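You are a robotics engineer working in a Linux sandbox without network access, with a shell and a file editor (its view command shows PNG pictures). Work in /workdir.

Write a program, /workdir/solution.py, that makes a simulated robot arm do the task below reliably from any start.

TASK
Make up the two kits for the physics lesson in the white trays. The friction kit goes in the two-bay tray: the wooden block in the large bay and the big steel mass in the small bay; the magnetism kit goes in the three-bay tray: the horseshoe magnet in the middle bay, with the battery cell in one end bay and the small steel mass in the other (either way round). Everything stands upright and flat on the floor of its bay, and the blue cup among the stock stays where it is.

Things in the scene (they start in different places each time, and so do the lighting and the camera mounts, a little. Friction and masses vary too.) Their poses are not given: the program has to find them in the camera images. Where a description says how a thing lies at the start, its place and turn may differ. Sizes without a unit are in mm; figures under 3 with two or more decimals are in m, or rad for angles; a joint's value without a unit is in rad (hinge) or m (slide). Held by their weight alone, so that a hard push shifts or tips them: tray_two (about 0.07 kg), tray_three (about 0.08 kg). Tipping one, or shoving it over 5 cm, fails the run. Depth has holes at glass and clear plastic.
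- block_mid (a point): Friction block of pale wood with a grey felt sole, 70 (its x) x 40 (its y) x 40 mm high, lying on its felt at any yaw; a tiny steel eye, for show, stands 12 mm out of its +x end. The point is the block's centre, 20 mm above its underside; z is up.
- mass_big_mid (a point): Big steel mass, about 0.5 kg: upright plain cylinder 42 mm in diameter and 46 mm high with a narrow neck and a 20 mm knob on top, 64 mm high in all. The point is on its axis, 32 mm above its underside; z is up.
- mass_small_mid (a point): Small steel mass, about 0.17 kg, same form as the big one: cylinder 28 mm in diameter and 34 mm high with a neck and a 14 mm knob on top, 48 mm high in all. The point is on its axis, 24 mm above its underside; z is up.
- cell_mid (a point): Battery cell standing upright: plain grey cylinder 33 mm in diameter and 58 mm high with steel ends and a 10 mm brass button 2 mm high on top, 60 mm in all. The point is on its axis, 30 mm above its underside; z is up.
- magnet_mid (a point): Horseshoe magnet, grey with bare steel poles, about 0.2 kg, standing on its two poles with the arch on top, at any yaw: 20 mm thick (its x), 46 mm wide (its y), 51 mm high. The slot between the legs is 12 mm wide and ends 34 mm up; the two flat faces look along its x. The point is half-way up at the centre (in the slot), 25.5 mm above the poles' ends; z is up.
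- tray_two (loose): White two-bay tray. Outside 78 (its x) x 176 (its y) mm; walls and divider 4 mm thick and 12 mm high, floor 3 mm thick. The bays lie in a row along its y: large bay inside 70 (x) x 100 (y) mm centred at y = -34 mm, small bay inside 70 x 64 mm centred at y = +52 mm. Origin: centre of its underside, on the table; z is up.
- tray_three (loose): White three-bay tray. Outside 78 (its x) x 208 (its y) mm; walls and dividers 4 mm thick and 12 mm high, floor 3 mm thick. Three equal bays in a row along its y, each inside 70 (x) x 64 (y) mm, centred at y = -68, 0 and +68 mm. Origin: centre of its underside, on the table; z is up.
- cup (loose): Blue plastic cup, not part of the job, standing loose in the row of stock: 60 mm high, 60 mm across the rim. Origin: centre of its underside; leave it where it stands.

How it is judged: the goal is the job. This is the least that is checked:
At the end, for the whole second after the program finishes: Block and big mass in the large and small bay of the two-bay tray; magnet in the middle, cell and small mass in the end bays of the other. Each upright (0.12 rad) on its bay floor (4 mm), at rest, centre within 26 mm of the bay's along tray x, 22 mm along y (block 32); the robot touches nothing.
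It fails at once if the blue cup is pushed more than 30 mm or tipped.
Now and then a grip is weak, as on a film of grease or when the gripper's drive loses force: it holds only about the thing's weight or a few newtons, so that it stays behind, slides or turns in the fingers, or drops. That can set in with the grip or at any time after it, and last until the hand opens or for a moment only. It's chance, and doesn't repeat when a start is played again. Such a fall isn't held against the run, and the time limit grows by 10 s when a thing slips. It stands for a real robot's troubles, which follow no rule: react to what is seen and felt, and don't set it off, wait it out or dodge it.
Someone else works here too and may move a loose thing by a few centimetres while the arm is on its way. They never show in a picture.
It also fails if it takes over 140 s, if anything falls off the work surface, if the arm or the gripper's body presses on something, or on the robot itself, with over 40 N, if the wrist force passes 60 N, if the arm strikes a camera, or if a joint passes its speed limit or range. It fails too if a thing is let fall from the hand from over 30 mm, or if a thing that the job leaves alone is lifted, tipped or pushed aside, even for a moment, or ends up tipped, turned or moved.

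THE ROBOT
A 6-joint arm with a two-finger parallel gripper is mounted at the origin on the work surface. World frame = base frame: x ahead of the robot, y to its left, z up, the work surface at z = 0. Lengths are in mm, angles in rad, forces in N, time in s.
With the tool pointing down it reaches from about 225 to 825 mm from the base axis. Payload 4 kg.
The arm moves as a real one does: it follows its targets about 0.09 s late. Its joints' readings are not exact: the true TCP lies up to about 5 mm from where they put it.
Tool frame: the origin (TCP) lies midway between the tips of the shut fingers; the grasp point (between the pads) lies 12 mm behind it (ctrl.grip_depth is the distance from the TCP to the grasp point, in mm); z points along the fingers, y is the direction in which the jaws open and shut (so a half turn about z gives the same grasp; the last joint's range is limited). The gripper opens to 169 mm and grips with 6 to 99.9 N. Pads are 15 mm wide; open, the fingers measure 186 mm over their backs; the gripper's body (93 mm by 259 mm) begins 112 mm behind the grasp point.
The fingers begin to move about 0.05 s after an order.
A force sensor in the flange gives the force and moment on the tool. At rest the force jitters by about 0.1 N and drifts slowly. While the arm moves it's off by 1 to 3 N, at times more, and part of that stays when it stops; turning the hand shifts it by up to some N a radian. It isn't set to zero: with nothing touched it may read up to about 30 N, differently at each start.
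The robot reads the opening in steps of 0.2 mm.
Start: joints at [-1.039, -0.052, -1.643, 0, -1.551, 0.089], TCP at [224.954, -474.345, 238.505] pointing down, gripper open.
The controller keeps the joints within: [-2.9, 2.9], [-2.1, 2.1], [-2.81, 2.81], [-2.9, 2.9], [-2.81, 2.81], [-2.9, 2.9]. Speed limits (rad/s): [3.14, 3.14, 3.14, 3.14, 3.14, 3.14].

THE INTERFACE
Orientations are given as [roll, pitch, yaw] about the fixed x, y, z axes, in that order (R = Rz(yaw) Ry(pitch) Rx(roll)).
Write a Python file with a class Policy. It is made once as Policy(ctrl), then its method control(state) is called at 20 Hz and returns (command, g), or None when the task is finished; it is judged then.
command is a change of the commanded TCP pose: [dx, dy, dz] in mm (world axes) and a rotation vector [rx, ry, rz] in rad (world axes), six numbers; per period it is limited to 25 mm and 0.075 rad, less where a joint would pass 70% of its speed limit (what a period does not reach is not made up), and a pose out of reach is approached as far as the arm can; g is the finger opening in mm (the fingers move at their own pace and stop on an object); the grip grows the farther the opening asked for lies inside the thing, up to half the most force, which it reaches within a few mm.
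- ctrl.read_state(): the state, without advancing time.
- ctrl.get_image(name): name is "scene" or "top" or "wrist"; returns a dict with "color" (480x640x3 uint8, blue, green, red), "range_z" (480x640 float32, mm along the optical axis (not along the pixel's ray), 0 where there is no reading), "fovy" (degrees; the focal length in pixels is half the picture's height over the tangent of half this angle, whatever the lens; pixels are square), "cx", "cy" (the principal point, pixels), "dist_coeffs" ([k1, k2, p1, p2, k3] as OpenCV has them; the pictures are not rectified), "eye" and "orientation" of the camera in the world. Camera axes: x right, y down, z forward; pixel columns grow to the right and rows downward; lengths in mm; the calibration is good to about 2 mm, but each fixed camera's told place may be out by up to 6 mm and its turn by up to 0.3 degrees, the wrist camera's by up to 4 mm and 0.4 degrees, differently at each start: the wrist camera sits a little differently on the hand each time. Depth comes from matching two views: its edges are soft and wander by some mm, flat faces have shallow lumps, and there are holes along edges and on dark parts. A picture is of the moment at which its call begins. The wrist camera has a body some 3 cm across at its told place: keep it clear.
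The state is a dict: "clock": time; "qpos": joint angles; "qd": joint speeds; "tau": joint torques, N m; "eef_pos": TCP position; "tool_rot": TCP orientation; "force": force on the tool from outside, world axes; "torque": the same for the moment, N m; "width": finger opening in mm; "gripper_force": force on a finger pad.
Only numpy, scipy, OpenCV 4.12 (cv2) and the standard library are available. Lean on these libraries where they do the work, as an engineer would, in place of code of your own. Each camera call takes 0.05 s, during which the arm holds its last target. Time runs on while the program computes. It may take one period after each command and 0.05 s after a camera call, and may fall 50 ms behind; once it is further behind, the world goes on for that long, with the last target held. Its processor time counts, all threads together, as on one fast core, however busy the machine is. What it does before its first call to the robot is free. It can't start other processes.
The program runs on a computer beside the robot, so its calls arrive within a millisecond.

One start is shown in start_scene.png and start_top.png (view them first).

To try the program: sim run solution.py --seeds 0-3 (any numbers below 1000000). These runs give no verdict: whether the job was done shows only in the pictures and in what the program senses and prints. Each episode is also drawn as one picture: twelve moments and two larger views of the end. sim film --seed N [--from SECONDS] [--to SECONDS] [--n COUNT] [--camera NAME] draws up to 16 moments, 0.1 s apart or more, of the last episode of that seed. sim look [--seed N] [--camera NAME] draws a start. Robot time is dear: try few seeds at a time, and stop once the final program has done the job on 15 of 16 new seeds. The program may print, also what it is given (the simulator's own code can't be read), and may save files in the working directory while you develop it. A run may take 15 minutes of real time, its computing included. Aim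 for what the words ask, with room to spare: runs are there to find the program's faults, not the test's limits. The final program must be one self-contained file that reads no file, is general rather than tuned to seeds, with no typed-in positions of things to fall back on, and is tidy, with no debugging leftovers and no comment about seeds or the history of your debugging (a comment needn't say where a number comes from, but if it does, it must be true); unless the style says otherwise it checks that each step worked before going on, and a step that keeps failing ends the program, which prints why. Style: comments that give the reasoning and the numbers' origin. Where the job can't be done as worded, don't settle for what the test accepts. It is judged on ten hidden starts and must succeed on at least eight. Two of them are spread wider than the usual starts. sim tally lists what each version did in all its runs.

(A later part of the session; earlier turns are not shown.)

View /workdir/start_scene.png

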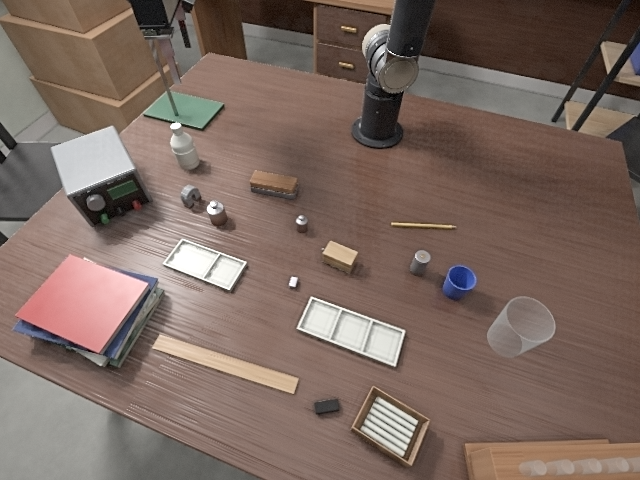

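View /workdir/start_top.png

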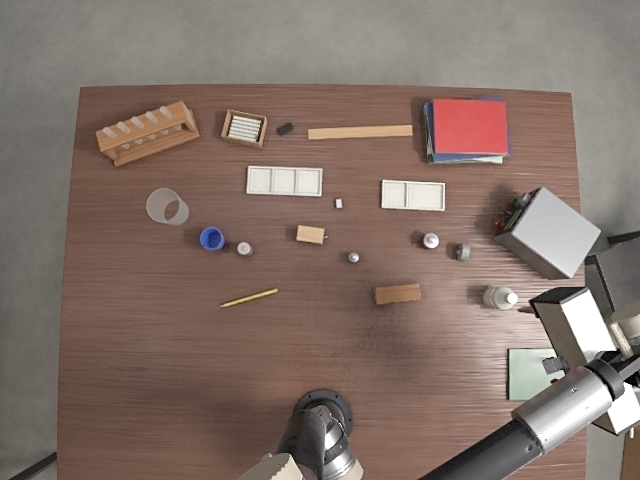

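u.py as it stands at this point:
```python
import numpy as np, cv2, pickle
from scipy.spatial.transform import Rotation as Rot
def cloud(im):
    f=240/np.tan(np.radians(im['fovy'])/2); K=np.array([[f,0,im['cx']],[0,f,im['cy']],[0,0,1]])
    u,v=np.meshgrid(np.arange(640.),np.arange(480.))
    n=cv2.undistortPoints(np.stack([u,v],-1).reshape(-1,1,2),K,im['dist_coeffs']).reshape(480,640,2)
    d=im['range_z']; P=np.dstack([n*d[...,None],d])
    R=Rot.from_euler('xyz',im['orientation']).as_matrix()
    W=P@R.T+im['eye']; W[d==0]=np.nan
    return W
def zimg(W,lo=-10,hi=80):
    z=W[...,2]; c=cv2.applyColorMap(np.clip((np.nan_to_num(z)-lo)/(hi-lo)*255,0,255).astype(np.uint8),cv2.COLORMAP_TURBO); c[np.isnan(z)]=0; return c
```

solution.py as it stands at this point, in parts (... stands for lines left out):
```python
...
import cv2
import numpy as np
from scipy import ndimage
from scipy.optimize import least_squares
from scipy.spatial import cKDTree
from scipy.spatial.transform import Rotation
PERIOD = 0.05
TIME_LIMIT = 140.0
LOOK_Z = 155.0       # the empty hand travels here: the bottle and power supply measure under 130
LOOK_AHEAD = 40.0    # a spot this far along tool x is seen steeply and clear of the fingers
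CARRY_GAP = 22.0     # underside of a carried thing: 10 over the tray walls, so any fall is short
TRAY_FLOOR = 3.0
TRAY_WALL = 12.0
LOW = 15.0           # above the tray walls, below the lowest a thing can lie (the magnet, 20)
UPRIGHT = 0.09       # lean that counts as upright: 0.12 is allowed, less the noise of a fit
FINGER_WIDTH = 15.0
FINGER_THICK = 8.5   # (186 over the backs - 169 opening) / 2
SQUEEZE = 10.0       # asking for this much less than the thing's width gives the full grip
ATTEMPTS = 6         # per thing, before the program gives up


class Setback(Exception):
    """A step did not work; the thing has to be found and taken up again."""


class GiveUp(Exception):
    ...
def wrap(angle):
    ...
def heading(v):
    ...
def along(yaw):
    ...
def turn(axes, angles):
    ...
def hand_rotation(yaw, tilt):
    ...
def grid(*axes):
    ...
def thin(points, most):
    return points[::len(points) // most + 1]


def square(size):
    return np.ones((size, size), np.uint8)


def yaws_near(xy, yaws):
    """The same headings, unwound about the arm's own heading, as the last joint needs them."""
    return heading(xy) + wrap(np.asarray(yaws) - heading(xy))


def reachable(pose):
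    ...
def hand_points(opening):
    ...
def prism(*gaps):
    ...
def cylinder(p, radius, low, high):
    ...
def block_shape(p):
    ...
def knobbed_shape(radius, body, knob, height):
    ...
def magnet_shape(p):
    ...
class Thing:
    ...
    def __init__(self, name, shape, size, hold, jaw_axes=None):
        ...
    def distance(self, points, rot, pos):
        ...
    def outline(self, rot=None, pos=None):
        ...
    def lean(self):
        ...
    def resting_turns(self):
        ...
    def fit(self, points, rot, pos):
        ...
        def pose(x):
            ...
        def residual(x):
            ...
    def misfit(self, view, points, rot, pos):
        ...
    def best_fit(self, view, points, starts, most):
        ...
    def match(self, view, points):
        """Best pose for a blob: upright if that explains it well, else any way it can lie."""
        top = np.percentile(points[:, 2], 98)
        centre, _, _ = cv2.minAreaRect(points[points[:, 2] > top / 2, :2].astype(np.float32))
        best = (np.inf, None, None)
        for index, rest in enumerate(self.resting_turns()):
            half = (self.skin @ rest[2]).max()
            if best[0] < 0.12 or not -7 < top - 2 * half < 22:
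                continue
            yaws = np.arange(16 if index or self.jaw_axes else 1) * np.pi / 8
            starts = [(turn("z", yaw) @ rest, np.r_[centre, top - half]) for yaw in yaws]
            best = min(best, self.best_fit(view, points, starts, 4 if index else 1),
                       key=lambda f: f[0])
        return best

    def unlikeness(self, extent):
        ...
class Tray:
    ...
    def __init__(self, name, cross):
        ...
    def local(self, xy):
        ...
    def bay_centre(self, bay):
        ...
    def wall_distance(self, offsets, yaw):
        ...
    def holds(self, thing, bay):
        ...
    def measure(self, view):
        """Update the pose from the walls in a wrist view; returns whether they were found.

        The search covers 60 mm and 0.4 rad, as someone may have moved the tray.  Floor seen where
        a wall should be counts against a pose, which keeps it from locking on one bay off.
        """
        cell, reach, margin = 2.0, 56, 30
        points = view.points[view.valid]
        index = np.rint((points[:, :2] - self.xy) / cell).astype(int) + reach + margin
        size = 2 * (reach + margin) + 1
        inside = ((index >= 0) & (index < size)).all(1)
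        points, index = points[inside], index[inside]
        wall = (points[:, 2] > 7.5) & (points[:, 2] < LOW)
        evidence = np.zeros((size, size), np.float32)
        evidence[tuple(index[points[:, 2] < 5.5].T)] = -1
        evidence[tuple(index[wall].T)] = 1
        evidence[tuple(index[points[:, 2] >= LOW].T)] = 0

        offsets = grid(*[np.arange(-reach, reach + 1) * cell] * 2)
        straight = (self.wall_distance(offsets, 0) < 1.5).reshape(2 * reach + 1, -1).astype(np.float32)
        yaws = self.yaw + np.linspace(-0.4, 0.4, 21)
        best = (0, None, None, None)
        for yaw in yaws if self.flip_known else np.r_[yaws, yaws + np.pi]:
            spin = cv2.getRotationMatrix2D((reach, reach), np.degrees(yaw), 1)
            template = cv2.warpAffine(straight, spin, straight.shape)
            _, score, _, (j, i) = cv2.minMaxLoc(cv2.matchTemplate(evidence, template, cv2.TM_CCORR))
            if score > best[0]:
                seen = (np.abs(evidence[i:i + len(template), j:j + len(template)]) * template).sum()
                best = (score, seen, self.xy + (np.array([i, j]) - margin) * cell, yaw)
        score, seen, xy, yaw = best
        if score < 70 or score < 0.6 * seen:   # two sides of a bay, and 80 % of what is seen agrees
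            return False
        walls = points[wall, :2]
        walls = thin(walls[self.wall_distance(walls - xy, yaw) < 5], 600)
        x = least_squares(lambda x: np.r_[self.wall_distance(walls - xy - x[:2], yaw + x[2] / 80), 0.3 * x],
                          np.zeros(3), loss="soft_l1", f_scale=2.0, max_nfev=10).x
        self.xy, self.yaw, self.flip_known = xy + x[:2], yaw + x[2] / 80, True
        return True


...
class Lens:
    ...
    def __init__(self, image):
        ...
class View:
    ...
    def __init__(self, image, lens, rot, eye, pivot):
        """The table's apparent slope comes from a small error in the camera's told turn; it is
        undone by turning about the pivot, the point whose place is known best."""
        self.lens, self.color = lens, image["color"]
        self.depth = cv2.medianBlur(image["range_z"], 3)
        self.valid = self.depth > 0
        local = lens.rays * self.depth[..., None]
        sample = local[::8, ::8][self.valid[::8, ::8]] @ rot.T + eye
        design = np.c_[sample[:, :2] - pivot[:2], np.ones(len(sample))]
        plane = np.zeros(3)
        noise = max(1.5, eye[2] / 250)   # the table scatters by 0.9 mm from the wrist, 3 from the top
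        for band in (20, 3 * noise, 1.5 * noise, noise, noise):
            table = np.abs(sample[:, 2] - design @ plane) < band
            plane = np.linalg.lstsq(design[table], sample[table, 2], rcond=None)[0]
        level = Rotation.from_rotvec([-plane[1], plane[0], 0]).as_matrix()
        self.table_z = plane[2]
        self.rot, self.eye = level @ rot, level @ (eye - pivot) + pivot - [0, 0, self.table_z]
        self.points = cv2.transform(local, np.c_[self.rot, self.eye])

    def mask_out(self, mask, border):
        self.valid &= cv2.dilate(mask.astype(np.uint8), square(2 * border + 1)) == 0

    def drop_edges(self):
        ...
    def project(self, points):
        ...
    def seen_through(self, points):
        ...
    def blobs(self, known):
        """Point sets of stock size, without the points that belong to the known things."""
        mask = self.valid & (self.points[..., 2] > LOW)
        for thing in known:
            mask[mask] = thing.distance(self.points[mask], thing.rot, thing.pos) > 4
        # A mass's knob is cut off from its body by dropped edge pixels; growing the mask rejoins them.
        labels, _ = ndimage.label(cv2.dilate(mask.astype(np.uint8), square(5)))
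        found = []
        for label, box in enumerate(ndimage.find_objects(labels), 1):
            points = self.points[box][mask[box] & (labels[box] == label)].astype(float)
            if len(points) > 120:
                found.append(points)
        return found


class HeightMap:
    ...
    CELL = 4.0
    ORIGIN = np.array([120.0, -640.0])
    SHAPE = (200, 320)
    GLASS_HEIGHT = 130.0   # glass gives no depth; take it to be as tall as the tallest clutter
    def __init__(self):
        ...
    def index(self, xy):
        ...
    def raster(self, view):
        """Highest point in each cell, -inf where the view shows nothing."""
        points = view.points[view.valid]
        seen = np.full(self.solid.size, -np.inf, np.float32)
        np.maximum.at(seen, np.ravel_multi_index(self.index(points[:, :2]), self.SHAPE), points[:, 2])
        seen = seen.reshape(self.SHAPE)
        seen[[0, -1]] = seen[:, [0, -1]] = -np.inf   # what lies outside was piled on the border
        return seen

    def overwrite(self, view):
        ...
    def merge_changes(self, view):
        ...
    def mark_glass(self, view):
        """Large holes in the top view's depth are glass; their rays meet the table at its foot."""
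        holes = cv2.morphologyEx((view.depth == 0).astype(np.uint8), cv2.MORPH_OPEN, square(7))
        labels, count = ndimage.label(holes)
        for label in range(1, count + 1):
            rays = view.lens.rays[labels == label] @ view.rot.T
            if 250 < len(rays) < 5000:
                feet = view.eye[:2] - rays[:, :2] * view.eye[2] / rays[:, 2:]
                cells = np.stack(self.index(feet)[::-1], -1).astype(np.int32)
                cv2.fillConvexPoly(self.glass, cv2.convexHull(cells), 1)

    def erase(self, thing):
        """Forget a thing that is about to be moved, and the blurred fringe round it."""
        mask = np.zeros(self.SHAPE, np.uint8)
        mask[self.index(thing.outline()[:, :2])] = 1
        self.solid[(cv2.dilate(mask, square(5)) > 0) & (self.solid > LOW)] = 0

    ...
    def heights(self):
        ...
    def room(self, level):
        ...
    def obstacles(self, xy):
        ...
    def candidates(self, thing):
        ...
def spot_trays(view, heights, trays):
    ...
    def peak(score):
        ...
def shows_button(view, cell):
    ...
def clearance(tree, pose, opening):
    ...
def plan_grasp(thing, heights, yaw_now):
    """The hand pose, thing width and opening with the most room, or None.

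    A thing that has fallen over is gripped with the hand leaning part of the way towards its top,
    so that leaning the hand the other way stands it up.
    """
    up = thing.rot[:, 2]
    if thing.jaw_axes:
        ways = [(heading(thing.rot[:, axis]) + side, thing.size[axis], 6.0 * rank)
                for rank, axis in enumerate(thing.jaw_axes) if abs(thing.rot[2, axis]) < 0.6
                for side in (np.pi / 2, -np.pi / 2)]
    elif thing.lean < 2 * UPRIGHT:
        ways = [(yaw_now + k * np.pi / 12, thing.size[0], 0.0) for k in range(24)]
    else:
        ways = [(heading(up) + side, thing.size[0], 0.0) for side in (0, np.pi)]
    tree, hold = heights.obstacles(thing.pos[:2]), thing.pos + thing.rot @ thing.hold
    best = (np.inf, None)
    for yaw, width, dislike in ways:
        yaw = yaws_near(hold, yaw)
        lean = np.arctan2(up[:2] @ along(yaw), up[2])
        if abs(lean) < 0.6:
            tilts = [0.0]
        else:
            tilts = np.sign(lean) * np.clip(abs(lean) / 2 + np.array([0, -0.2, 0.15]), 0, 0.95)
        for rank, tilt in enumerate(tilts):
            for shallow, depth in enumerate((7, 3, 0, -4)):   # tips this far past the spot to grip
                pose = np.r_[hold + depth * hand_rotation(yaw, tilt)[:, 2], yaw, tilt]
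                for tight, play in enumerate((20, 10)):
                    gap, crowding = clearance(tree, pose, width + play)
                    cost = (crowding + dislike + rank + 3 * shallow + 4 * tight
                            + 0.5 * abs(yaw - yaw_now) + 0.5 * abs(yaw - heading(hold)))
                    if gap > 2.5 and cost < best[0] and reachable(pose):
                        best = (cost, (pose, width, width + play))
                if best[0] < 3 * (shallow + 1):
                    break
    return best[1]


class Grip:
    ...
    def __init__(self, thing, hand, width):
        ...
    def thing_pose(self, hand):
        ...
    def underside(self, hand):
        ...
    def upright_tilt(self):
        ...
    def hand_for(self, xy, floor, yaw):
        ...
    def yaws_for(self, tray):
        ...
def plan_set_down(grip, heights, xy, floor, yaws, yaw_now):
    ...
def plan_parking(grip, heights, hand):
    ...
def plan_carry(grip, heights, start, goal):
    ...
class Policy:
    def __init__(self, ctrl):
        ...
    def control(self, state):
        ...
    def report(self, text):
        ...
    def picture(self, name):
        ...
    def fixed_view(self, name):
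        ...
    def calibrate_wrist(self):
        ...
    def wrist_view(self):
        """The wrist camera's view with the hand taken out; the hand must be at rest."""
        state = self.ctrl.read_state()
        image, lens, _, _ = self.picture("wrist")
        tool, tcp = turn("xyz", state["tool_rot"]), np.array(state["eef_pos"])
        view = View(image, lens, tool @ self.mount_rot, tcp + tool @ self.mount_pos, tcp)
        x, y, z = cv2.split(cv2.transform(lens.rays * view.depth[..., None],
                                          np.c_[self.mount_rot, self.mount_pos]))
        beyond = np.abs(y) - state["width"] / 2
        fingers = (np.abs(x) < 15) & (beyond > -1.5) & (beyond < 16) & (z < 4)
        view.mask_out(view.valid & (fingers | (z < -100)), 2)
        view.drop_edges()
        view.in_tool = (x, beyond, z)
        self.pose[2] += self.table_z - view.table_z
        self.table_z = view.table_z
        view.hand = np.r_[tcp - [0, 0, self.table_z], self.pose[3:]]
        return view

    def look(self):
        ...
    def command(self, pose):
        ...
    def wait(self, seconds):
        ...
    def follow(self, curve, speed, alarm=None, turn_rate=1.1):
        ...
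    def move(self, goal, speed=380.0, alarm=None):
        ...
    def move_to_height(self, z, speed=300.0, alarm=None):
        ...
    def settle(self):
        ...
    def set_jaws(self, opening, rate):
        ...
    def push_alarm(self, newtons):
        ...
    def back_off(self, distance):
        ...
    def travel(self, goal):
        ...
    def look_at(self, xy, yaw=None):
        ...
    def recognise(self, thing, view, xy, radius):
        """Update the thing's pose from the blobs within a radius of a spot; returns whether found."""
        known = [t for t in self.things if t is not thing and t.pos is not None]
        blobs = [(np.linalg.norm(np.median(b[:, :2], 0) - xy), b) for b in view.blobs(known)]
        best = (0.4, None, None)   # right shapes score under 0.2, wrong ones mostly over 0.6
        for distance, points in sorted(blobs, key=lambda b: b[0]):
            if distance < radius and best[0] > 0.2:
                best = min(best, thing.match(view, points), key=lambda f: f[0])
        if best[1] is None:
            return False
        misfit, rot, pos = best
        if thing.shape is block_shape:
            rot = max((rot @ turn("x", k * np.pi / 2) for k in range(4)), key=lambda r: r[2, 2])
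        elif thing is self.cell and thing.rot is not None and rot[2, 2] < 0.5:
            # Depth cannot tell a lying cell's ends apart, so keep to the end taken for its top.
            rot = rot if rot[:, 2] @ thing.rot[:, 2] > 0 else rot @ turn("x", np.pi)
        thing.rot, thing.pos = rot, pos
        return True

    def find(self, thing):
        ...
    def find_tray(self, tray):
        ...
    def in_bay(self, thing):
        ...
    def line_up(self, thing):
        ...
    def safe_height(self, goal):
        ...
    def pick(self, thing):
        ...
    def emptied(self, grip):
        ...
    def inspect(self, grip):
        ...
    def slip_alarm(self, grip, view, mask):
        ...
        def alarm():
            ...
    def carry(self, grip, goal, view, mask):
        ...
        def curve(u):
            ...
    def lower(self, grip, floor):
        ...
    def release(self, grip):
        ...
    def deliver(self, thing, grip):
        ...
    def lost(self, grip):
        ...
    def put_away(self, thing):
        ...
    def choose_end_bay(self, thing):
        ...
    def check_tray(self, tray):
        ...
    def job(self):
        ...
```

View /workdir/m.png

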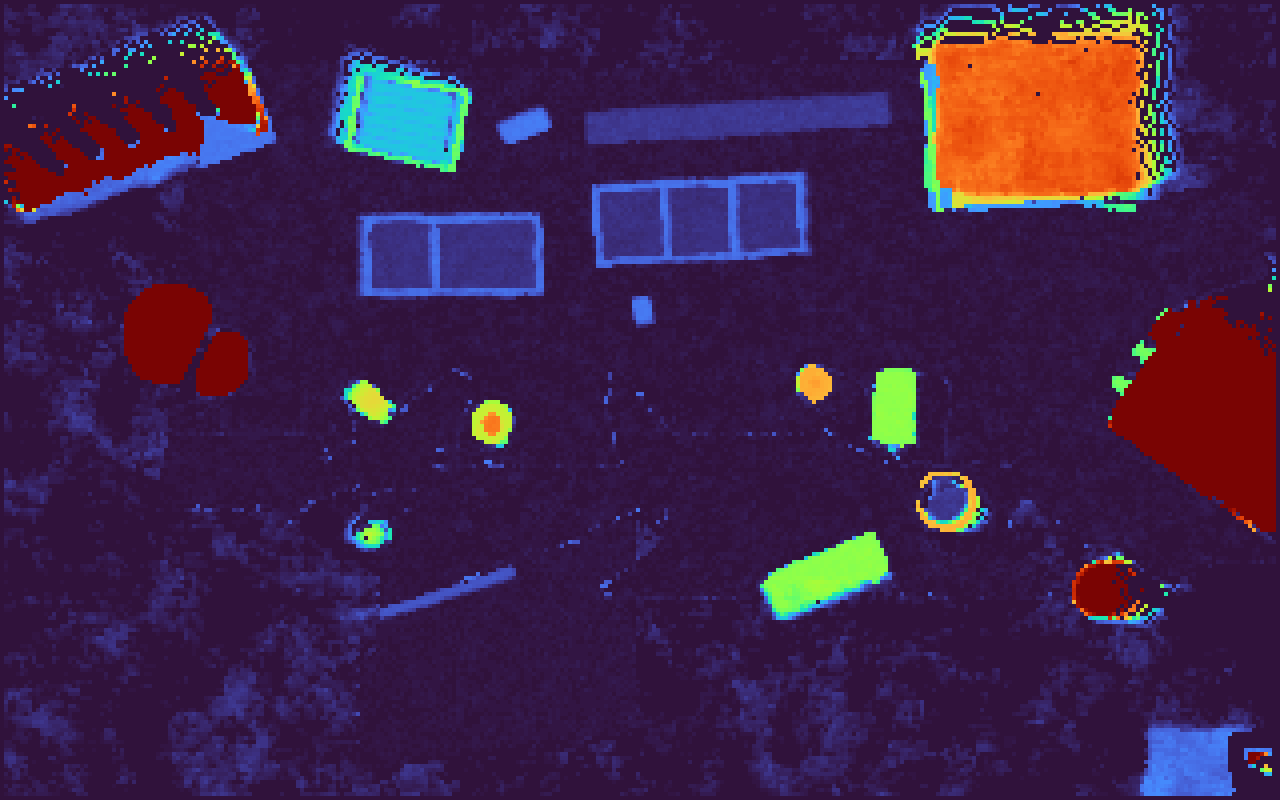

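```bash
cd /workdir; python3 - <<'E'
s=open('solution.py').read()
def rep(a,b):
    global s
    assert s.count(a)==1,(s.count(a),a); s=s.replace(a,b)
rep('''            if best[0] < 0.12 or not -7 < top - 2 * half < 22:''','''            if best[0] < SURE or not -7 < top - 2 * half < (22 if index else 14):''')
rep('''        return best

    def unlikeness''','''        if best[1] is None:
            return best
        floating = self.outline(*best[1:])[:, 2].min() - TRAY_FLOOR - 2
        return best[0] + max(0, floating) / 100, best[1], best[2]

    def unlikeness''')
rep('''ATTEMPTS = 6 ''','''SURE = 0.05          # misfit of the right shape on a whole blob is 0.00 to 0.02 ...
DOUBTFUL = 0.16      # ... and that of a wrong shape starts about here
ATTEMPTS = 6 ''')
rep('''best = (0.4, None, None)   # right shapes score under 0.2, wrong ones mostly over 0.6''','''best = (DOUBTFUL, None, None)''')
rep("best[0] > 0.2:\n                best = min(best, thing.match","best[0] > SURE:\n                best = min(best, thing.match")
rep('''        self.valid = self.depth > 0
''','''        self.valid = self.depth > 0
        self.fringe = np.zeros_like(self.valid)    # near the hand, where depth is smeared
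        self.cut_off = np.ones_like(self.valid)    # where a blob may go on out of sight
        self.cut_off[2:-2, 2:-2] = False
''')
rep('''        self.valid &= cv2.dilate(mask.astype(np.uint8), square(2 * border + 1)) == 0
''','''        self.valid &= ~grown(mask, border)
        self.fringe |= grown(mask, border + 3)
''')
rep('''def yaws_near''','''def grown(mask, border):
    return cv2.dilate(mask.astype(np.uint8), square(2 * border + 1)) > 0


def yaws_near''')
rep("ndimage.label(cv2.dilate(mask.astype(np.uint8), square(5)))","ndimage.label(grown(mask, 2))")
rep('''            points = self.points[box][mask[box] & (labels[box] == label)].astype(float)
            if len(points) > 120:
                found.append(points)''','''            blob = mask[box] & (labels[box] == label)
            if blob.sum() > 120 and np.sum(blob & self.cut_off[box]) < 25:
                found.append(self.points[box][blob].astype(float))''')
rep('''        points = view.points[view.valid]
        seen = np.full''','''        points = view.points[view.valid & ~view.fringe]
        seen = np.full''')
rep('''        labels, count = ndimage.label(holes)
''','''        labels, count = ndimage.label(cv2.morphologyEx(holes, cv2.MORPH_CLOSE, square(9)))
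''')
rep("self.solid[(cv2.dilate(mask, square(5)) > 0) &","self.solid[grown(mask, 2) &")
rep('''        view.mask_out(view.valid & (fingers | (z < -100)), 2)
''','''        view.cut_off |= grown(view.valid & (z < -135), 6)
        view.mask_out(view.valid & (fingers | (z < -100)), 2)
''')
open('solution.py','w').write(s)
E
cat > devtail.py <<'E'

# ---- dev instrumentation
import pickle as _pk, time as _tm, os as _os
_Base = Policy
class Policy(_Base):
    def __init__(s, ctrl):
        s.log=[]; s.pics=[]; s.trace=[]
        _Base.__init__(s, ctrl)
        s.tag='%.2f'%abs(s.state['force'][0]); print('tag',s.tag)
    def picture(s,name):
        r=_Base.picture(s,name)
        if DUMP: s.pics.append((name,s.ctrl.read_state(),r[0],s.pose.copy()))
        return r
    def calibrate_wrist(s):
        im=s.ctrl.get_image('wrist'); tool=turn('xyz',s.state['tool_rot'])
        _Base.calibrate_wrist(s); print('cal',(s.mount_pos-tool.T@(im['eye']-s.state['eef_pos'])).round(1))
    def recognise(s,t,v,xy,r):
        ok=_Base.recognise(s,t,v,xy,r)
        if V or not ok or t.lean>.06: s.report(f' see {t.name} {ok} '+(f'{t.pos.round(1)} lean {t.lean:.2f}' if ok else f'{np.round(xy)}'))
        return ok
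    def in_bay(s,t):
        r=_Base.in_bay(s,t)
        if r: s.off[t.name]=(t.tray.local(t.pos[:2])-t.tray.local(t.tray.bay_centre(t.bay))).round(1).tolist()+[round(float(t.lean),2)]
        return r
    off={}
    def inspect(s,g):
        r=_Base.inspect(s,g); h=r[0]
        if V or h is None or np.linalg.norm(h.pos-g.pos)>3: s.report(f' held {g.thing.name} '+(f'{g.pos.round(1)}->{h.pos.round(1)} tilt {h.upright_tilt:.2f} n {r[2].sum()} under {h.underside(r[1].hand):.1f}' if h else 'None')+f" w {s.state['width']:.1f} F {s.state['gripper_force']:.0f}")
        return r
    def carry(s,g,goal,v,m):
        if V: s.report(f' carry {s.pose.round(2)} -> {goal.round(2)}')
        r=yield from _Base.carry(s,g,goal,v,m)
        if V or s.pose[2]>50: s.report(f' carried {r} z {s.pose[2]:.0f}')
        return r
    def back_off(s,d):
        if V or d: s.report(f' back_off {d} z {s.pose[2]:.1f} meas {s.state["eef_pos"][2]-s.table_z:.1f}')
        yield from _Base.back_off(s,d)
    def control(s,st):
        s.trace.append((st['clock'],*st['eef_pos'],*s.pose,*st['force'],st['width'],st['gripper_force'],s.opening,*st['qpos']))
        try: r=_Base.control(s,st)
        except Exception:
            import traceback; print(traceback.format_exc()); r=None
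        if r is None:
            print(s.off)
            np.save(f'd/tr_{s.tag}.npy',np.array(s.trace))
            if DUMP: _pk.dump(s.pics,open(f'd/pics_{s.tag}.pkl','wb'))
        return r
E
cat > mk.sh <<'E'
#!/bin/bash
# mk.sh verbose dump [extra]
(cat solution.py; echo "V=$1; DUMP=$2"; cat devtail.py $3) > dev.py
E
chmod +x mk.sh; ./mk.sh 1 1; time sim run dev.py --seeds 1
```

```text
seed 1: stopped at 73.10 s: the program stopped with an error, or used up its computing time (73.1 s, 1.0 s of it while the program computed)
  peaks (forces smoothed over 0.04 s; joint_speed as a share of its limit): {'wrist_N': 7.77, 'joint_speed': 0.33}
  printed:
    Traceback (most recent call last):
      File "/workdir/dev.py", line 1196, in control
        if DUMP: _pk.dump(s.pics,open(f'd/pics_{s.tag}.pkl','wb'))
                 ~~~~~~~~^^^^^^^^^^^^^^^^^^^^^^^^^^^^^^^^^^^^^^^^^
    OSError: [Errno 27] File too large
    tag 1.54
    cal [ 1.6  1.5 -0. ]
    [  5.6 s]  see big mass True [494.5 145.   32.6] lean 0.00
    [  6.9 s]  see big mass True [492.8 146.5  32.6] lean 0.00
    [ 10.2 s]  held big mass [  1.   -0.9 -13.9]->[  0.6  -1.2 -13.9] tilt 0.00 n 3607 under 21.5 w 41.2 F 50
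    [ 10.2 s]  carry [4.9277e+02 1.4649e+02 4.0140e+01 3.0000e-01 0.0000e+00] -> [6.6272e+02 2.3470e+02 2.1430e+01 5.4000e-01 0.0000e+00]
    [ 11.7 s]  carried True z 40
    [ 12.0 s]  held big mass [  0.6  -1.2 -13.9]->[  0.6  -1.  -13.8] tilt 0.00 n 3579 under 22.8 w 41.2 F 50
    [ 13.4 s]  back_off 0.0 z 20.5 meas 21.8
    [ 16.2 s]  see big mass True [664.6 236.2  35.7] lean 0.01
    [ 16.2 s] the big mass stands in its bay
    [ 18.2 s]  see block True [ 506.3 -254.5   20.2] lean 0.00
    [ 19.8 s]  see block True [ 507.5 -256.1   20.2] lean 0.00
    [ 22.6 s]  held block [ 0.6 -1.  -5.9]->[ 1.1  0.5 -6. ] tilt 0.00 n 7117 under 21.9 w 39.9 F 49
    [ 22.6 s]  carry [ 5.0750e+02 -2.5607e+02  3.6170e+01  2.0000e-02  0.0000e+00] -> [663.28 148.56  17.11   1.64   0.  ]
    [ 26.0 s]  carried True z 36
    [ 26.2 s]  held block [ 1.1  0.5 -6. ]->[ 0.8  0.8 -5.9] tilt 0.00 n 7092 under 22.1 w 39.9 F 49
    [ 27.7 s]  back_off 0.0 z 15.9 meas 17.4
    [ 31.6 s]  see block True [662.9 146.8  23.1] lean 0.01
    [ 31.6 s] the block stands in its bay
    [ 32.8 s]  see magnet True [516.3 267.4  25.7] lean 0.02
    [ 34.2 s]  see magnet True [516.8 265.8  25.8] lean 0.01
    [ 37.2 s]  held magnet [ 1.3 -0.3 -5.4]->[ 1.3 -0.3 -5.6] tilt 0.00 n 2126 under 21.5 w 19.4 F 50
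    [ 37.2 s]  carry [516.79 265.78  42.32   0.83   0.  ] -> [ 6.9498e+02 -6.1050e+01  2.3610e+01  1.0000e-01  0.0000e+00]
    [ 39.9 s]  carried True z 43
    [ 40.1 s]  held magnet [ 1.3 -0.3 -5.6]->[ 1.3 -0.3 -5.5] tilt 0.00 n 2113 under 23.0 w 19.4 F 50
    [ 41.6 s]  back_off 0.0 z 21.5 meas 23.4
    [ 44.4 s]  see magnet True [696.3 -62.1  28.7] lean 0.02
    [ 44.4 s] the magnet stands in its bay
    [ 45.7 s]  see cell True [ 531.8 -175.9   29.9] lean 0.01
    [ 47.1 s]  see cell True [ 531.4 -175.8   30. ] lean 0.01
    [ 50.3 s]  held cell [ 0.2 -1.2 -9.9]->[  0.2  -0.7 -10.1] tilt 0.00 n 2909 under 22.0 w 32.2 F 50
    [ 50.3 s]  carry [ 5.3143e+02 -1.7581e+02  4.2130e+01 -3.2000e-01  0.0000e+00] -> [ 6.9964e+02 -1.2896e+02  2.2960e+01 -4.6000e-01  0.0000e+00]
    [ 51.7 s]  carried True z 42
    [ 51.9 s]  held cell [  0.2  -0.7 -10.1]->[  0.4  -0.7 -10. ] tilt 0.00 n 2869 under 22.6 w 32.2 F 50
    [ 53.4 s]  back_off 0.0 z 21.5 meas 23.1
    [ 56.3 s]  see cell True [ 699.7 -129.1   33. ] lean 0.01
    [ 56.3 s] the cell stands in its bay
    [ 58.4 s]  see small mass True [382.3 263.7  24.4] lean 0.03
    [ 59.8 s]  see small mass True [383.4 261.5  24.5] lean 0.01
    [ 62.8 s]  held small mass [  1.2  -0.7 -10.8]->[  1.6  -0.3 -10.7] tilt 0.00 n 1348 under 21.1 w 27.1 F 50
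    [ 62.8 s]  carry [383.46 261.47  35.27   0.61   0.  ] -> [6.8998e+02 6.0400e+00 1.7060e+01 5.9000e-01 0.0000e+00]
    [ 65.7 s]  carried True z 36
    [ 65.9 s]  held small mass [  1.6  -0.3 -10.7]->[  1.4  -0.8 -10.8] tilt 0.00 n 1351 under 23.1 w 27.1 F 50
    [ 67.4 s]  back_off 0.0 z 15.2 meas 16.7
    [ 70.6 s]  see small mass True [692.1   5.1  27.4] lean 0.03
    [ 70.6 s] the small mass stands in its bay
    [ 71.5 s]  see magnet True [696.4 -62.6  28.7] lean 0.02
    [ 71.5 s]  see cell True [ 699.6 -129.7   33.1] lean 0.00
    [ 71.5 s]  see small mass True [692.1   7.   27.2] lean 0.04
    [ 73.0 s]  see big mass True [662.9 235.6  35.5] lean 0.02
    [ 73.0 s]  see block True [663.7 146.4  23.2] lean 0.01
    [ 73.0 s] both kits are made up
    {'big mass': [0.4, -0.1, 0.02], 'block': [-0.5, -3.3, 0.01], 'magnet': [0.0, -2.1, 0.02], 'cell': [-1.2, -1.4, 0.0], 'small mass': [0.1, -0.5, 0.04]}
seed 1 drawn, picture: /workdir/pics/film_3_1.png
1 run

real	2m28.254s
user	0m0.032s
sys	0m0.024s
```

View /workdir/pics/film_3_1.png

```bash
cd /workdir; rm d/pics_*; python3 - <<'E'
s=open('devtail.py').read()
s=s.replace("if DUMP: s.pics.append((name,s.ctrl.read_state(),r[0],s.pose.copy()))","if DUMP and s.keep>0 and name=='wrist': s.keep-=1; s.pics.append((name,s.ctrl.read_state(),r[0],s.pose.copy(),s.mount_rot,s.mount_pos))")
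s=s.replace("if DUMP: _pk.dump(s.pics,open(f'd/pics_{s.tag}.pkl','wb'))","for p in s.pics[:14]: _pk.dump(p,open(f'd/pic_{s.tag}_{p[1][\"clock\"]:05.1f}.pkl','wb'))")
s=s.replace("    off={}\n","""    off={}; keep=0
    def report(s,t):
        if ':' in t or 'moved' in t or 'False' in t or 'None' in t: s.keep=max(s.keep,4)
        _Base.report(s,t)
""")
s=s.replace("_Base = Policy","_Base = Policy\nnp.set_printoptions(suppress=True)")
open('devtail.py','w').write(s)
E
./mk.sh 0 1; time sim run dev.py --seeds 2-5
```

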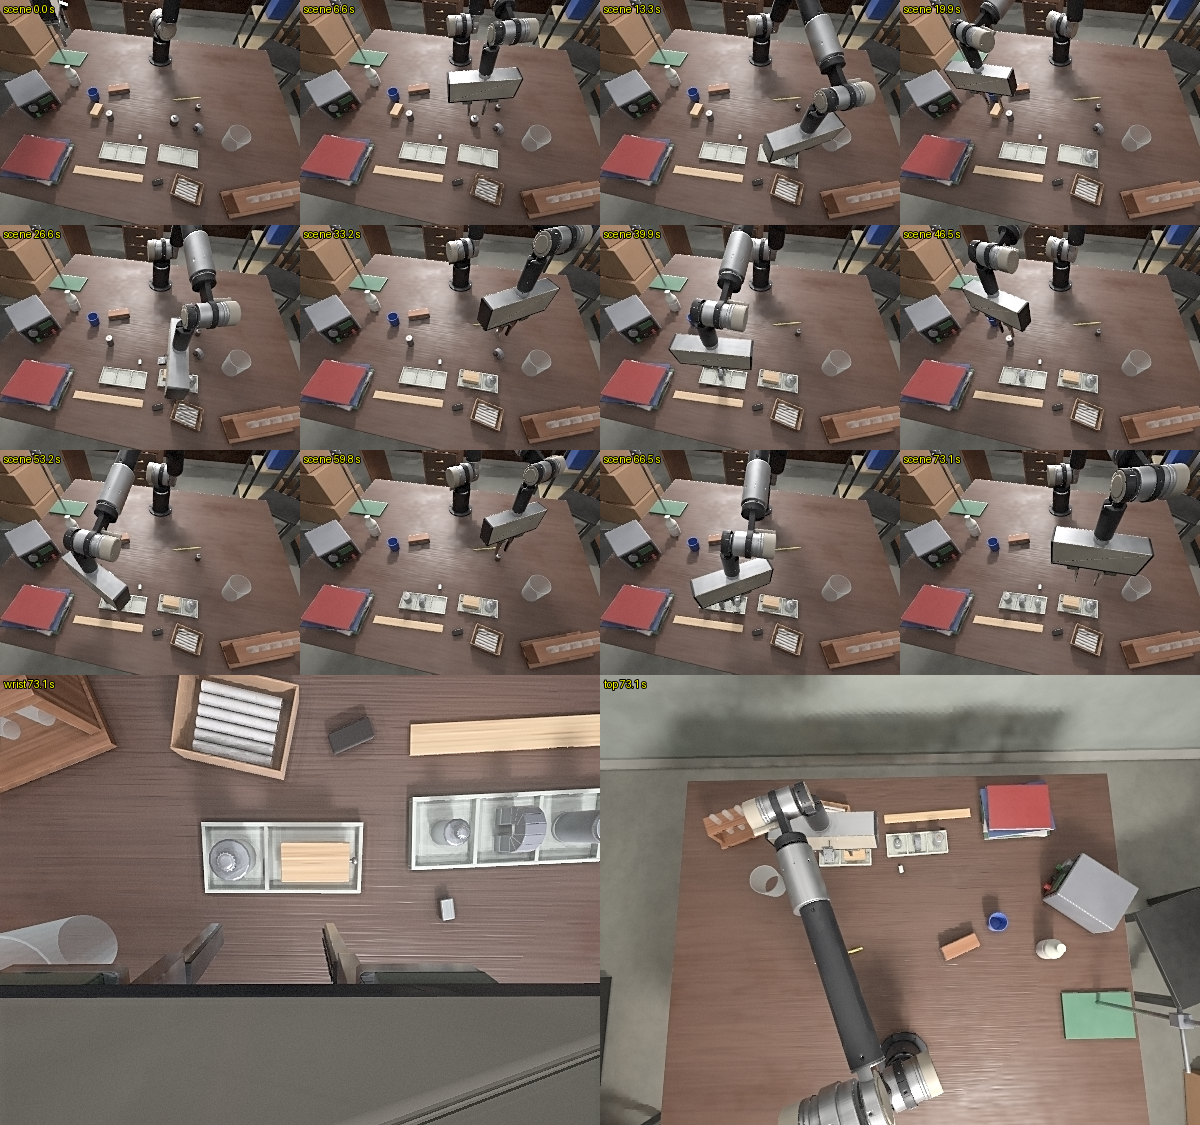

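```text
seed 2: ran (79.39 s, 0.29 s of it while the program computed)
  peaks (forces smoothed over 0.04 s; joint_speed as a share of its limit): {'wrist_N': 8.31, 'joint_speed': 0.33}; upsets: ['block was moved 19 mm at 3.2 s']
  printed:
    tag 0.44
    cal [ 2.6 -1.9 -0. ]
    [ 11.0 s]  held big mass [  0.3  -0.3 -13.9]->[ 0.3 -0.9 -7.6] tilt 0.00 n 3325 under 15.7 w 41.2 F 50
    [ 17.0 s] the big mass stands in its bay
    [ 31.2 s] the block stands in its bay
    [ 45.8 s] the magnet stands in its bay
    [ 60.7 s] the cell stands in its bay
    [ 75.0 s] the small mass stands in its bay
    [ 78.0 s] both kits are made up
    {'big mass': [1.4, 0.0, 0.02], 'block': [-3.5, -3.3, 0.0], 'magnet': [-3.3, -0.6, 0.03], 'cell': [-0.4, -1.9, 0.0], 'small mass': [0.6, -0.5, 0.05]}
seed 3: ran (75.0 s, 0.15 s of it while the program computed)
  peaks (forces smoothed over 0.04 s; joint_speed as a share of its limit): {'wrist_N': 9.22, 'joint_speed': 0.32}; upsets: ['block was moved 25 mm at 0.6 s']
  printed:
    tag 5.22
    cal [-0.4 -1.4 -0. ]
    [ 19.0 s] the big mass stands in its bay
    [ 32.2 s] the block stands in its bay
    [ 46.5 s] the magnet stands in its bay
    [ 58.4 s] the cell stands in its bay
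    [ 70.7 s] the small mass stands in its bay
    [ 73.7 s] both kits are made up
    {'big mass': [0.7, 1.0, 0.02], 'block': [-0.7, 1.0, 0.0], 'magnet': [-0.3, -0.7, 0.04], 'cell': [0.3, -2.4, 0.01], 'small mass': [0.7, -1.2, 0.01]}
seed 4: ran (88.14 s, 0.24 s of it while the program computed)
  peaks (forces smoothed over 0.04 s; joint_speed as a share of its limit): {'wrist_N': 8.87, 'joint_speed': 0.33}
  printed:
    tag 13.16
    cal [-0.9 -1.4 -0. ]
    [ 17.5 s] the big mass stands in its bay
    [ 34.0 s] the block stands in its bay
    [ 47.8 s] the magnet stands in its bay
    [ 54.2 s]  held cell [ 0.1 -1.3 -9.9]->[ 0.1 -0.6 11.9] tilt 0.00 n 2276 under -0.1 w 32.8 F 9
    [ 56.0 s] cell: it slid out of the grip
    [ 70.1 s] the cell stands in its bay
    [ 84.4 s] the small mass stands in its bay
    [ 86.8 s] both kits are made up
    {'big mass': [2.1, 0.6, 0.02], 'block': [-3.7, 0.4, 0.0], 'magnet': [-0.5, -0.7, 0.01], 'cell': [-0.9, -2.1, 0.01], 'small mass': [-1.1, -0.9, 0.03]}
seed 5: ran (37.89 s, 0.14 s of it while the program computed)
  peaks (forces smoothed over 0.04 s; joint_speed as a share of its limit): {'wrist_N': 8.67, 'joint_speed': 0.26}
  printed:
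    tag 2.37
    cal [-3.2 -2.3 -0. ]
    [ 17.1 s] the big mass stands in its bay
    [ 19.9 s]  see block False [ 426. -243.]
    [ 19.9 s] block: it is no longer under the hand
    [ 22.9 s]  see block False [ 425. -244.]
    [ 22.9 s] block: it is no longer under the hand
    [ 25.9 s]  see block False [ 425. -244.]
    [ 25.9 s] block: it is no longer under the hand
    [ 28.9 s]  see block False [ 426. -244.]
    [ 28.9 s] block: it is no longer under the hand
    [ 31.9 s]  see block False [ 425. -245.]
    [ 31.9 s] block: it is no longer under the hand
    [ 34.9 s]  see block False [ 427. -243.]
    [ 34.9 s] block: it is no longer under the hand
    [ 36.5 s] giving up: the block is not in its bay after 6 attempts
    {'big mass': [-0.7, -2.4, 0.01]}
seed 2 drawn, picture: /workdir/pics/film_7_2.png
seed 3 drawn, picture: /workdir/pics/film_7_3.png
seed 4 drawn, picture: /workdir/pics/film_7_4.png
seed 5 drawn, picture: /workdir/pics/film_7_5.png
4 run

real	3m25.990s
user	0m0.025s
sys	0m0.018s
```

```bash
cd /workdir; ls d; cat > v.py <<'E'
from u import *
import sys
rows=[]
for f in sys.argv[1:]:
    p=pickle.load(open(f,'rb'));im=p[2]
    c=im['color'][:350].copy();cv2.putText(c,f,(5,15),0,.5,(0,255,255))
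    rows.append(np.hstack([c,zimg(cloud(im))[:350]]))
cv2.imwrite('m.png',np.vstack(rows))
E
python3 v.py $(ls d/pic_2.37* | head -2) $(ls d/pic_13.16*|head -1)
```

View /workdir/m.png

```text
p1.pkl
pic_13.16_057.5.pkl
pic_13.16_058.8.pkl
pic_13.16_062.0.pkl
pic_13.16_065.6.pkl
pic_2.37_021.6.pkl
pic_2.37_023.0.pkl
pic_2.37_024.6.pkl
pic_2.37_026.0.pkl
pic_2.37_027.6.pkl
pic_2.37_029.0.pkl
pic_2.37_030.6.pkl
pic_2.37_032.0.pkl
pic_2.37_033.6.pkl
pic_2.37_035.0.pkl
pic_2.37_036.6.pkl
start.pkl
tr_0.44.npy
tr_1.54.npy
tr_13.16.npy
tr_2.37.npy
tr_5.22.npy
```

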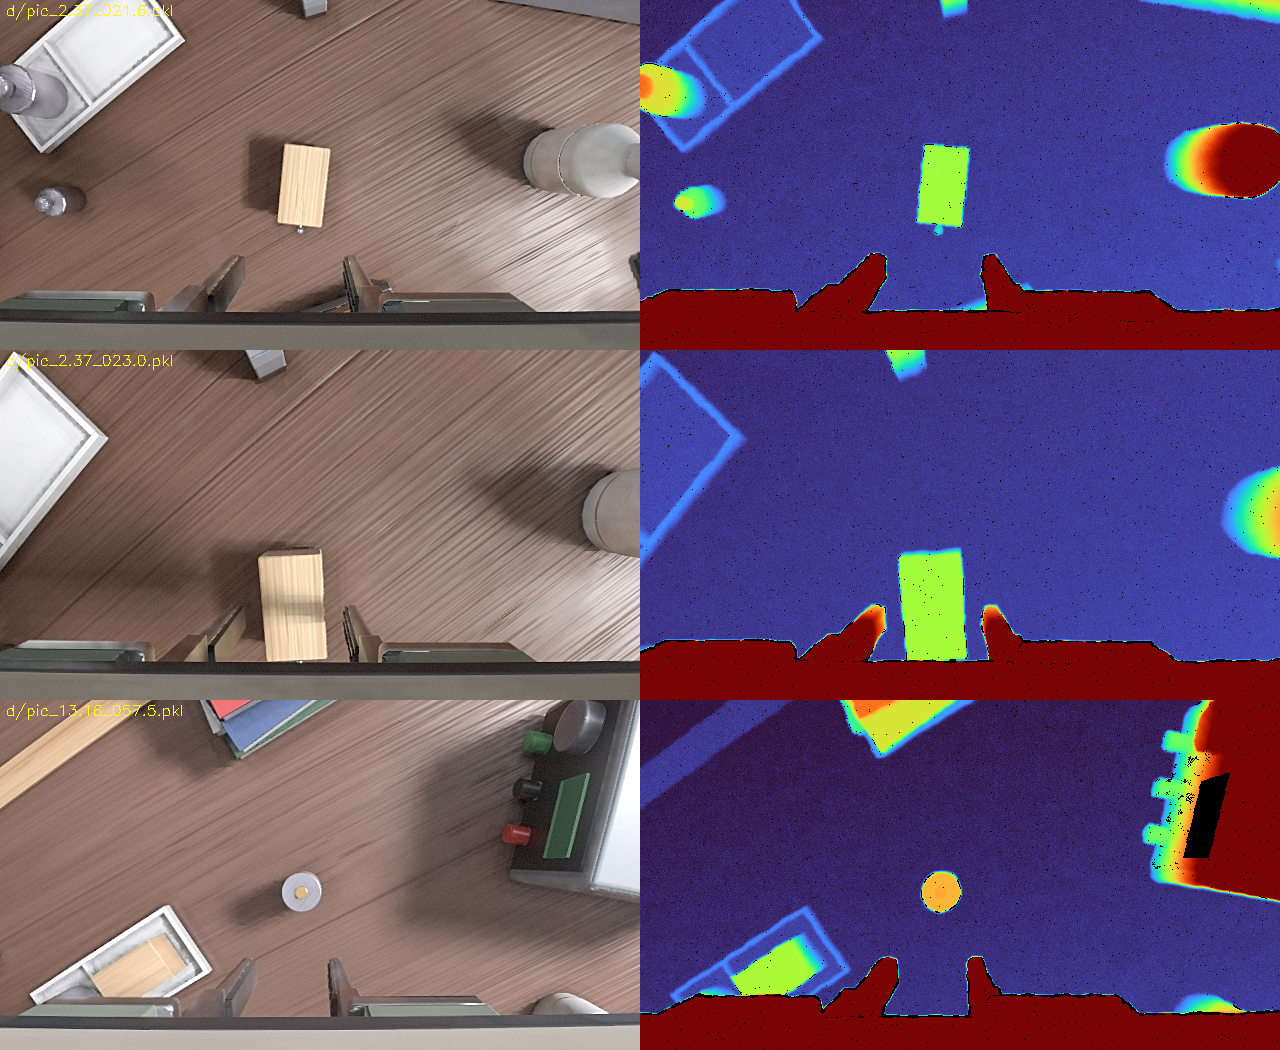

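```bash
cd /workdir; cat > t.py <<'E'
import numpy as np,sys
np.set_printoptions(suppress=True,linewidth=200,precision=1)
T=np.load(f'd/tr_{sys.argv[1]}.npy');a,b=map(float,sys.argv[2:4])
for r in T[(T[:,0]>a)&(T[:,0]<b)]: print('%.2f'%r[0],r[1:4],r[4:7],r[7:9].round(2).tolist(),r[9:12],r[12:15])
E
python3 t.py 13.16 52.8 54.6; echo; python3 t.py 0.44 9.6 12
```

```text
52.83 [ 572.9 -290.5   13.5] [ 573.6 -289.5   20.1] [-0.47, 0.0] [-9.6 -2.8 -3.2] [53.1  0.  53. ]
52.88 [ 573.  -290.5   13.5] [ 573.6 -289.5   20.1] [-0.47, 0.0] [-9.9 -3.  -3. ] [53.1  0.  49. ]
52.93 [ 573.  -290.5   13.5] [ 573.6 -289.5   20.1] [-0.47, 0.0] [-10.1  -2.8  -3.1] [50.5  0.  45. ]
52.98 [ 573.  -290.5   13.5] [ 573.6 -289.5   20.1] [-0.47, 0.0] [-9.9 -3.  -3.3] [47.  0. 41.]
53.03 [ 573.  -290.6   13.5] [ 573.6 -289.5   20.1] [-0.47, 0.0] [-10.2  -3.1  -2.9] [43.2  0.  37. ]
53.08 [ 573.  -290.6   13.5] [ 573.6 -289.5   20.1] [-0.47, 0.0] [-10.1  -3.1  -3.4] [39.3  0.  33. ]
53.13 [ 573.  -290.6   13.5] [ 573.6 -289.5   20.1] [-0.47, 0.0] [-10.1  -3.1  -3.3] [35.3  0.  29. ]
53.18 [ 572.9 -290.6   13.5] [ 573.6 -289.5   20.1] [-0.47, 0.0] [-10.1  -2.8  -3.4] [32.2 50.  25. ]
53.23 [ 572.9 -290.6   13.5] [ 573.6 -289.5   20.1] [-0.47, 0.0] [-10.2  -2.7  -3.6] [32.2 49.9 23. ]
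53.28 [ 572.9 -290.6   13.5] [ 573.6 -289.5   20.1] [-0.47, 0.0] [-10.3  -2.7  -3.6] [32.2 49.9 23. ]
53.33 [ 572.9 -290.6   13.5] [ 573.6 -289.5   20.1] [-0.47, 0.0] [-10.   -2.9  -3.8] [32.2 49.9 23. ]
53.38 [ 572.9 -290.6   13.5] [ 573.6 -289.5   20.1] [-0.47, 0.0] [-9.9 -2.7 -3.7] [32.8 11.8 23. ]
53.43 [ 573.  -290.6   13.5] [ 573.6 -289.5   20.1] [-0.47, 0.0] [-10.   -3.   -3.8] [32.8  9.1 23. ]
53.48 [ 573.  -290.6   13.5] [ 573.6 -289.5   21.1] [-0.47, 0.0] [-10.1  -2.9  -3.6] [32.8  8.8 23. ]
53.53 [ 572.9 -290.6   13.5] [ 573.6 -289.5   23.5] [-0.47, 0.0] [-10.4  -2.7  -3.4] [32.8  8.7 23. ]
53.58 [ 572.9 -290.6   13.6] [ 573.6 -289.5   26.8] [-0.47, 0.0] [-9.7 -3.1 -5. ] [32.8  8.7 23. ]
53.63 [ 572.4 -290.4   14.8] [ 573.6 -289.5   30.3] [-0.47, 0.0] [-9.4 -2.6 -5.6] [32.8  8.7 23. ]
53.68 [ 571.3 -289.9   17.7] [ 573.6 -289.5   33.8] [-0.47, 0.0] [-10.   -3.1  -5.9] [32.8  8.7 23. ]
53.73 [ 570.5 -289.6   21.5] [ 573.6 -289.5   37.3] [-0.47, 0.0] [-10.5  -1.8  -5.7] [32.8  8.7 23. ]
53.78 [ 571.  -289.9   25.7] [ 573.6 -289.5   40.3] [-0.47, 0.0] [-10.2  -2.9  -5.3] [32.8  8.7 23. ]
53.83 [ 571.7 -290.2   29.6] [ 573.6 -289.5   42. ] [-0.47, 0.0] [-10.3  -2.9  -4.2] [32.8  8.7 23. ]
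53.88 [ 572.2 -290.4   32.8] [ 573.6 -289.5   42.2] [-0.47, 0.0] [-9.8 -2.6 -3.7] [32.8  8.7 23. ]
54.03 [ 572.7 -290.7   35.4] [ 573.6 -289.5   42.2] [-0.47, 0.0] [-10.   -3.4  -4.9] [32.8  8.7 23. ]
54.08 [ 572.7 -290.7   35.4] [ 573.6 -289.5   42.2] [-0.47, 0.0] [-10.1  -3.4  -5.4] [32.8  8.7 23. ]
54.13 [ 572.7 -290.7   35.4] [ 573.6 -289.5   42.2] [-0.47, 0.0] [-10.1  -3.3  -5. ] [32.8  8.7 23. ]
54.18 [ 572.7 -290.7   35.4] [ 573.6 -289.5   42.2] [-0.47, 0.0] [-10.1  -3.1  -5.5] [32.8  8.7 23. ]
54.28 [ 572.7 -290.7   35.5] [ 573.6 -289.5   42. ] [-0.47, 0.0] [-10.   -3.1  -5. ] [32.8  8.7 23. ]
54.33 [ 572.7 -290.7   35.5] [ 573.6 -289.5   41.6] [-0.47, 0.0] [-10.4  -3.2  -5.1] [32.8  8.7 23. ]
54.38 [ 572.7 -290.7   35.5] [ 573.6 -289.5   41.1] [-0.47, 0.0] [-10.3  -3.2  -5.2] [32.8  8.7 23. ]
54.43 [ 572.7 -290.6   35.4] [ 573.6 -289.5   40.6] [-0.47, 0.0] [-10.4  -3.3  -5.2] [32.8  8.7 23. ]
54.48 [ 572.7 -290.7   35.4] [ 573.6 -289.5   40. ] [-0.47, 0.0] [-10.7  -3.   -5. ] [32.8  8.7 23. ]
54.53 [ 573.1 -290.8   35.4] [ 573.6 -289.5   39.5] [-0.47, 0.0] [-10.4  -3.1  -5. ] [32.8  8.7 23. ]
54.58 [ 573.6 -291.    35.5] [ 573.6 -289.5   39. ] [-0.47, 0.0] [-10.1  -3.2  -4.8] [32.8  8.7 23. ]

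9.62 [ 471.6 -147.9   15.4] [ 472.4 -146.8   18.4] [-0.3, 0.0] [ -0.9  -2.3 -15.1] [62.  0. 62.]
9.68 [ 471.7 -148.    15.4] [ 472.4 -146.8   18.4] [-0.3, 0.0] [ -0.7  -1.7 -15. ] [62.  0. 58.]
9.72 [ 471.7 -148.    15.4] [ 472.4 -146.8   18.4] [-0.3, 0.0] [ -0.6  -2.2 -15.5] [59.5  0.  54. ]
9.78 [ 471.7 -148.    15.4] [ 472.4 -146.8   18.4] [-0.3, 0.0] [ -0.4  -2.1 -15.2] [56.  0. 50.]
9.82 [ 471.7 -148.    15.4] [ 472.4 -146.8   18.4] [-0.3, 0.0] [ -0.4  -2.  -15.1] [52.2  0.  46. ]
9.88 [ 471.7 -148.    15.4] [ 472.4 -146.8   18.4] [-0.3, 0.0] [ -0.6  -2.3 -15.4] [48.3  0.  42. ]
9.93 [ 471.8 -147.8   15.4] [ 472.4 -146.8   18.4] [-0.3, 0.0] [ -0.8  -2.1 -14.7] [44.3  0.5 38. ]
9.97 [ 471.9 -147.2   15.4] [ 472.4 -146.8   18.4] [-0.3, 0.0] [  0.1  -1.5 -15.4] [41.2 50.  34. ]
10.03 [ 471.9 -147.1   15.4] [ 472.4 -146.8   18.4] [-0.3, 0.0] [ -0.5  -1.9 -15.1] [41.2 49.9 32. ]
10.07 [ 471.9 -147.1   15.4] [ 472.4 -146.8   18.4] [-0.3, 0.0] [ -0.6  -2.4 -15.4] [41.2 49.9 32. ]
10.12 [ 472.  -147.1   15.4] [ 472.4 -146.8   18.4] [-0.3, 0.0] [ -0.5  -2.4 -14.9] [41.2 49.9 32. ]
10.18 [ 472.  -147.1   15.4] [ 472.4 -146.8   18.4] [-0.3, 0.0] [ -0.4  -1.9 -15.2] [41.2 49.9 32. ]
10.22 [ 472.  -147.1   15.4] [ 472.4 -146.8   18.4] [-0.3, 0.0] [ -0.3  -2.2 -15.4] [41.2 49.9 32. ]
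10.28 [ 472.  -147.1   15.4] [ 472.4 -146.8   19.3] [-0.3, 0.0] [ -0.4  -2.1 -15.5] [41.2 49.9 32. ]
10.32 [ 472.  -147.1   15.4] [ 472.4 -146.8   21.7] [-0.3, 0.0] [ -0.2  -2.2 -15.4] [41.2 49.9 32. ]
10.38 [ 471.9 -147.1   15.5] [ 472.4 -146.8   25.1] [-0.3, 0.0] [ -0.3  -2.2 -21.9] [41.2 49.9 32. ]
10.43 [ 470.8 -147.    16.8] [ 472.4 -146.8   28.6] [-0.3, 0.0] [ -0.1  -2.4 -22.1] [41.2 49.9 32. ]
10.47 [ 468.8 -146.8   19.5] [ 472.4 -146.8   32. ] [-0.3, 0.0] [ -0.7  -2.3 -22.8] [41.2 49.9 32. ]
10.53 [ 468.1 -146.8   23. ] [ 472.4 -146.8   35.5] [-0.3, 0.0] [ -1.1  -1.6 -22.1] [41.2 49.9 32. ]
10.57 [ 469.  -147.1   27.2] [ 472.4 -146.8   38.5] [-0.3, 0.0] [ -0.1  -2.  -21.7] [41.2 49.9 32. ]
10.62 [ 469.9 -147.4   31.2] [ 472.4 -146.8   40.2] [-0.3, 0.0] [  0.3  -1.8 -20.5] [41.2 49.9 32. ]
10.68 [ 470.7 -147.6   34.4] [ 472.4 -146.8   40.4] [-0.3, 0.0] [  0.5  -1.2 -19.7] [41.2 49.9 32. ]
10.82 [ 471.3 -147.9   37. ] [ 472.4 -146.8   40.4] [-0.3, 0.0] [ -0.2  -2.2 -21.2] [41.2 50.  32. ]
10.88 [ 471.3 -147.9   37. ] [ 472.4 -146.8   40.4] [-0.3, 0.0] [ -0.6  -2.5 -20.6] [41.2 41.8 32. ]
10.93 [ 471.4 -147.9   37.1] [ 472.4 -146.8   40.4] [-0.3, 0.0] [  0.2  -2.1 -19.6] [41.2 50.  32. ]
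10.97 [ 471.4 -147.9   37.2] [ 472.4 -146.8   40.4] [-0.3, 0.0] [ -0.3  -2.5 -20. ] [41.2 50.  32. ]
11.07 [ 471.4 -147.9   37.2] [ 472.4 -146.8   41.1] [-0.3, 0.0] [  0.2  -2.5 -21.4] [41.2 50.  32. ]
11.12 [ 471.4 -147.9   37.5] [ 472.4 -146.8   42.9] [-0.3, 0.0] [ -0.1  -2.5 -21.6] [41.2 49.9 32. ]
11.22 [ 471.5 -147.9   39.6] [ 472.4 -146.8   46.5] [-0.3, 0.0] [  0.1  -2.5 -21.6] [41.2 49.9 32. ]
11.28 [ 471.5 -147.9   41.3] [ 472.4 -146.8   46.7] [-0.3, 0.0] [ -0.2  -1.4 -20.1] [41.2 50.  32. ]
11.38 [ 472.1 -148.    43.8] [ 474.  -146.4   46.7] [-0.3, 0.0] [ -0.9  -2.5 -20.6] [41.2 50.  32. ]
11.43 [ 472.7 -148.1   44.3] [ 478.2 -145.4   46.7] [-0.29, 0.0] [ -2.9  -1.8 -20.3] [41.2 49.9 32. ]
11.53 [ 477.4 -148.1   45.1] [ 491.6 -142.1   46.7] [-0.28, 0.0] [ -1.   -4.2 -21.7] [41.2 50.  32. ]
11.57 [ 483.3 -146.3   44.8] [ 499.  -140.3   46.7] [-0.27, 0.0] [ -0.   -2.3 -22.9] [41.2 50.  32. ]
11.68 [ 498.8 -142.1   45.1] [ 513.8 -136.7   46.7] [-0.26, 0.0] [ -1.6  -3.1 -20.4] [41.2 50.  32. ]
11.72 [ 505.3 -139.6   44.8] [ 521.2 -134.9   46.7] [-0.25, 0.0] [ -1.8  -1.  -21.2] [41.2 49.9 32. ]
11.82 [ 521.1 -136.2   44.9] [ 536.  -131.2   46.7] [-0.24, 0.0] [ -1.1  -4.1 -20. ] [41.2 49.9 32. ]
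11.88 [ 526.9 -135.    44.5] [ 543.4 -129.4   46.7] [-0.23, 0.0] [ -2.1  -1.8 -21.3] [41.2 49.9 32. ]
11.97 [ 542.9 -131.4   44.6] [ 558.1 -125.8   46.7] [-0.22, 0.0] [ -0.2  -2.2 -19.7] [41.2 49.9 32. ]
```

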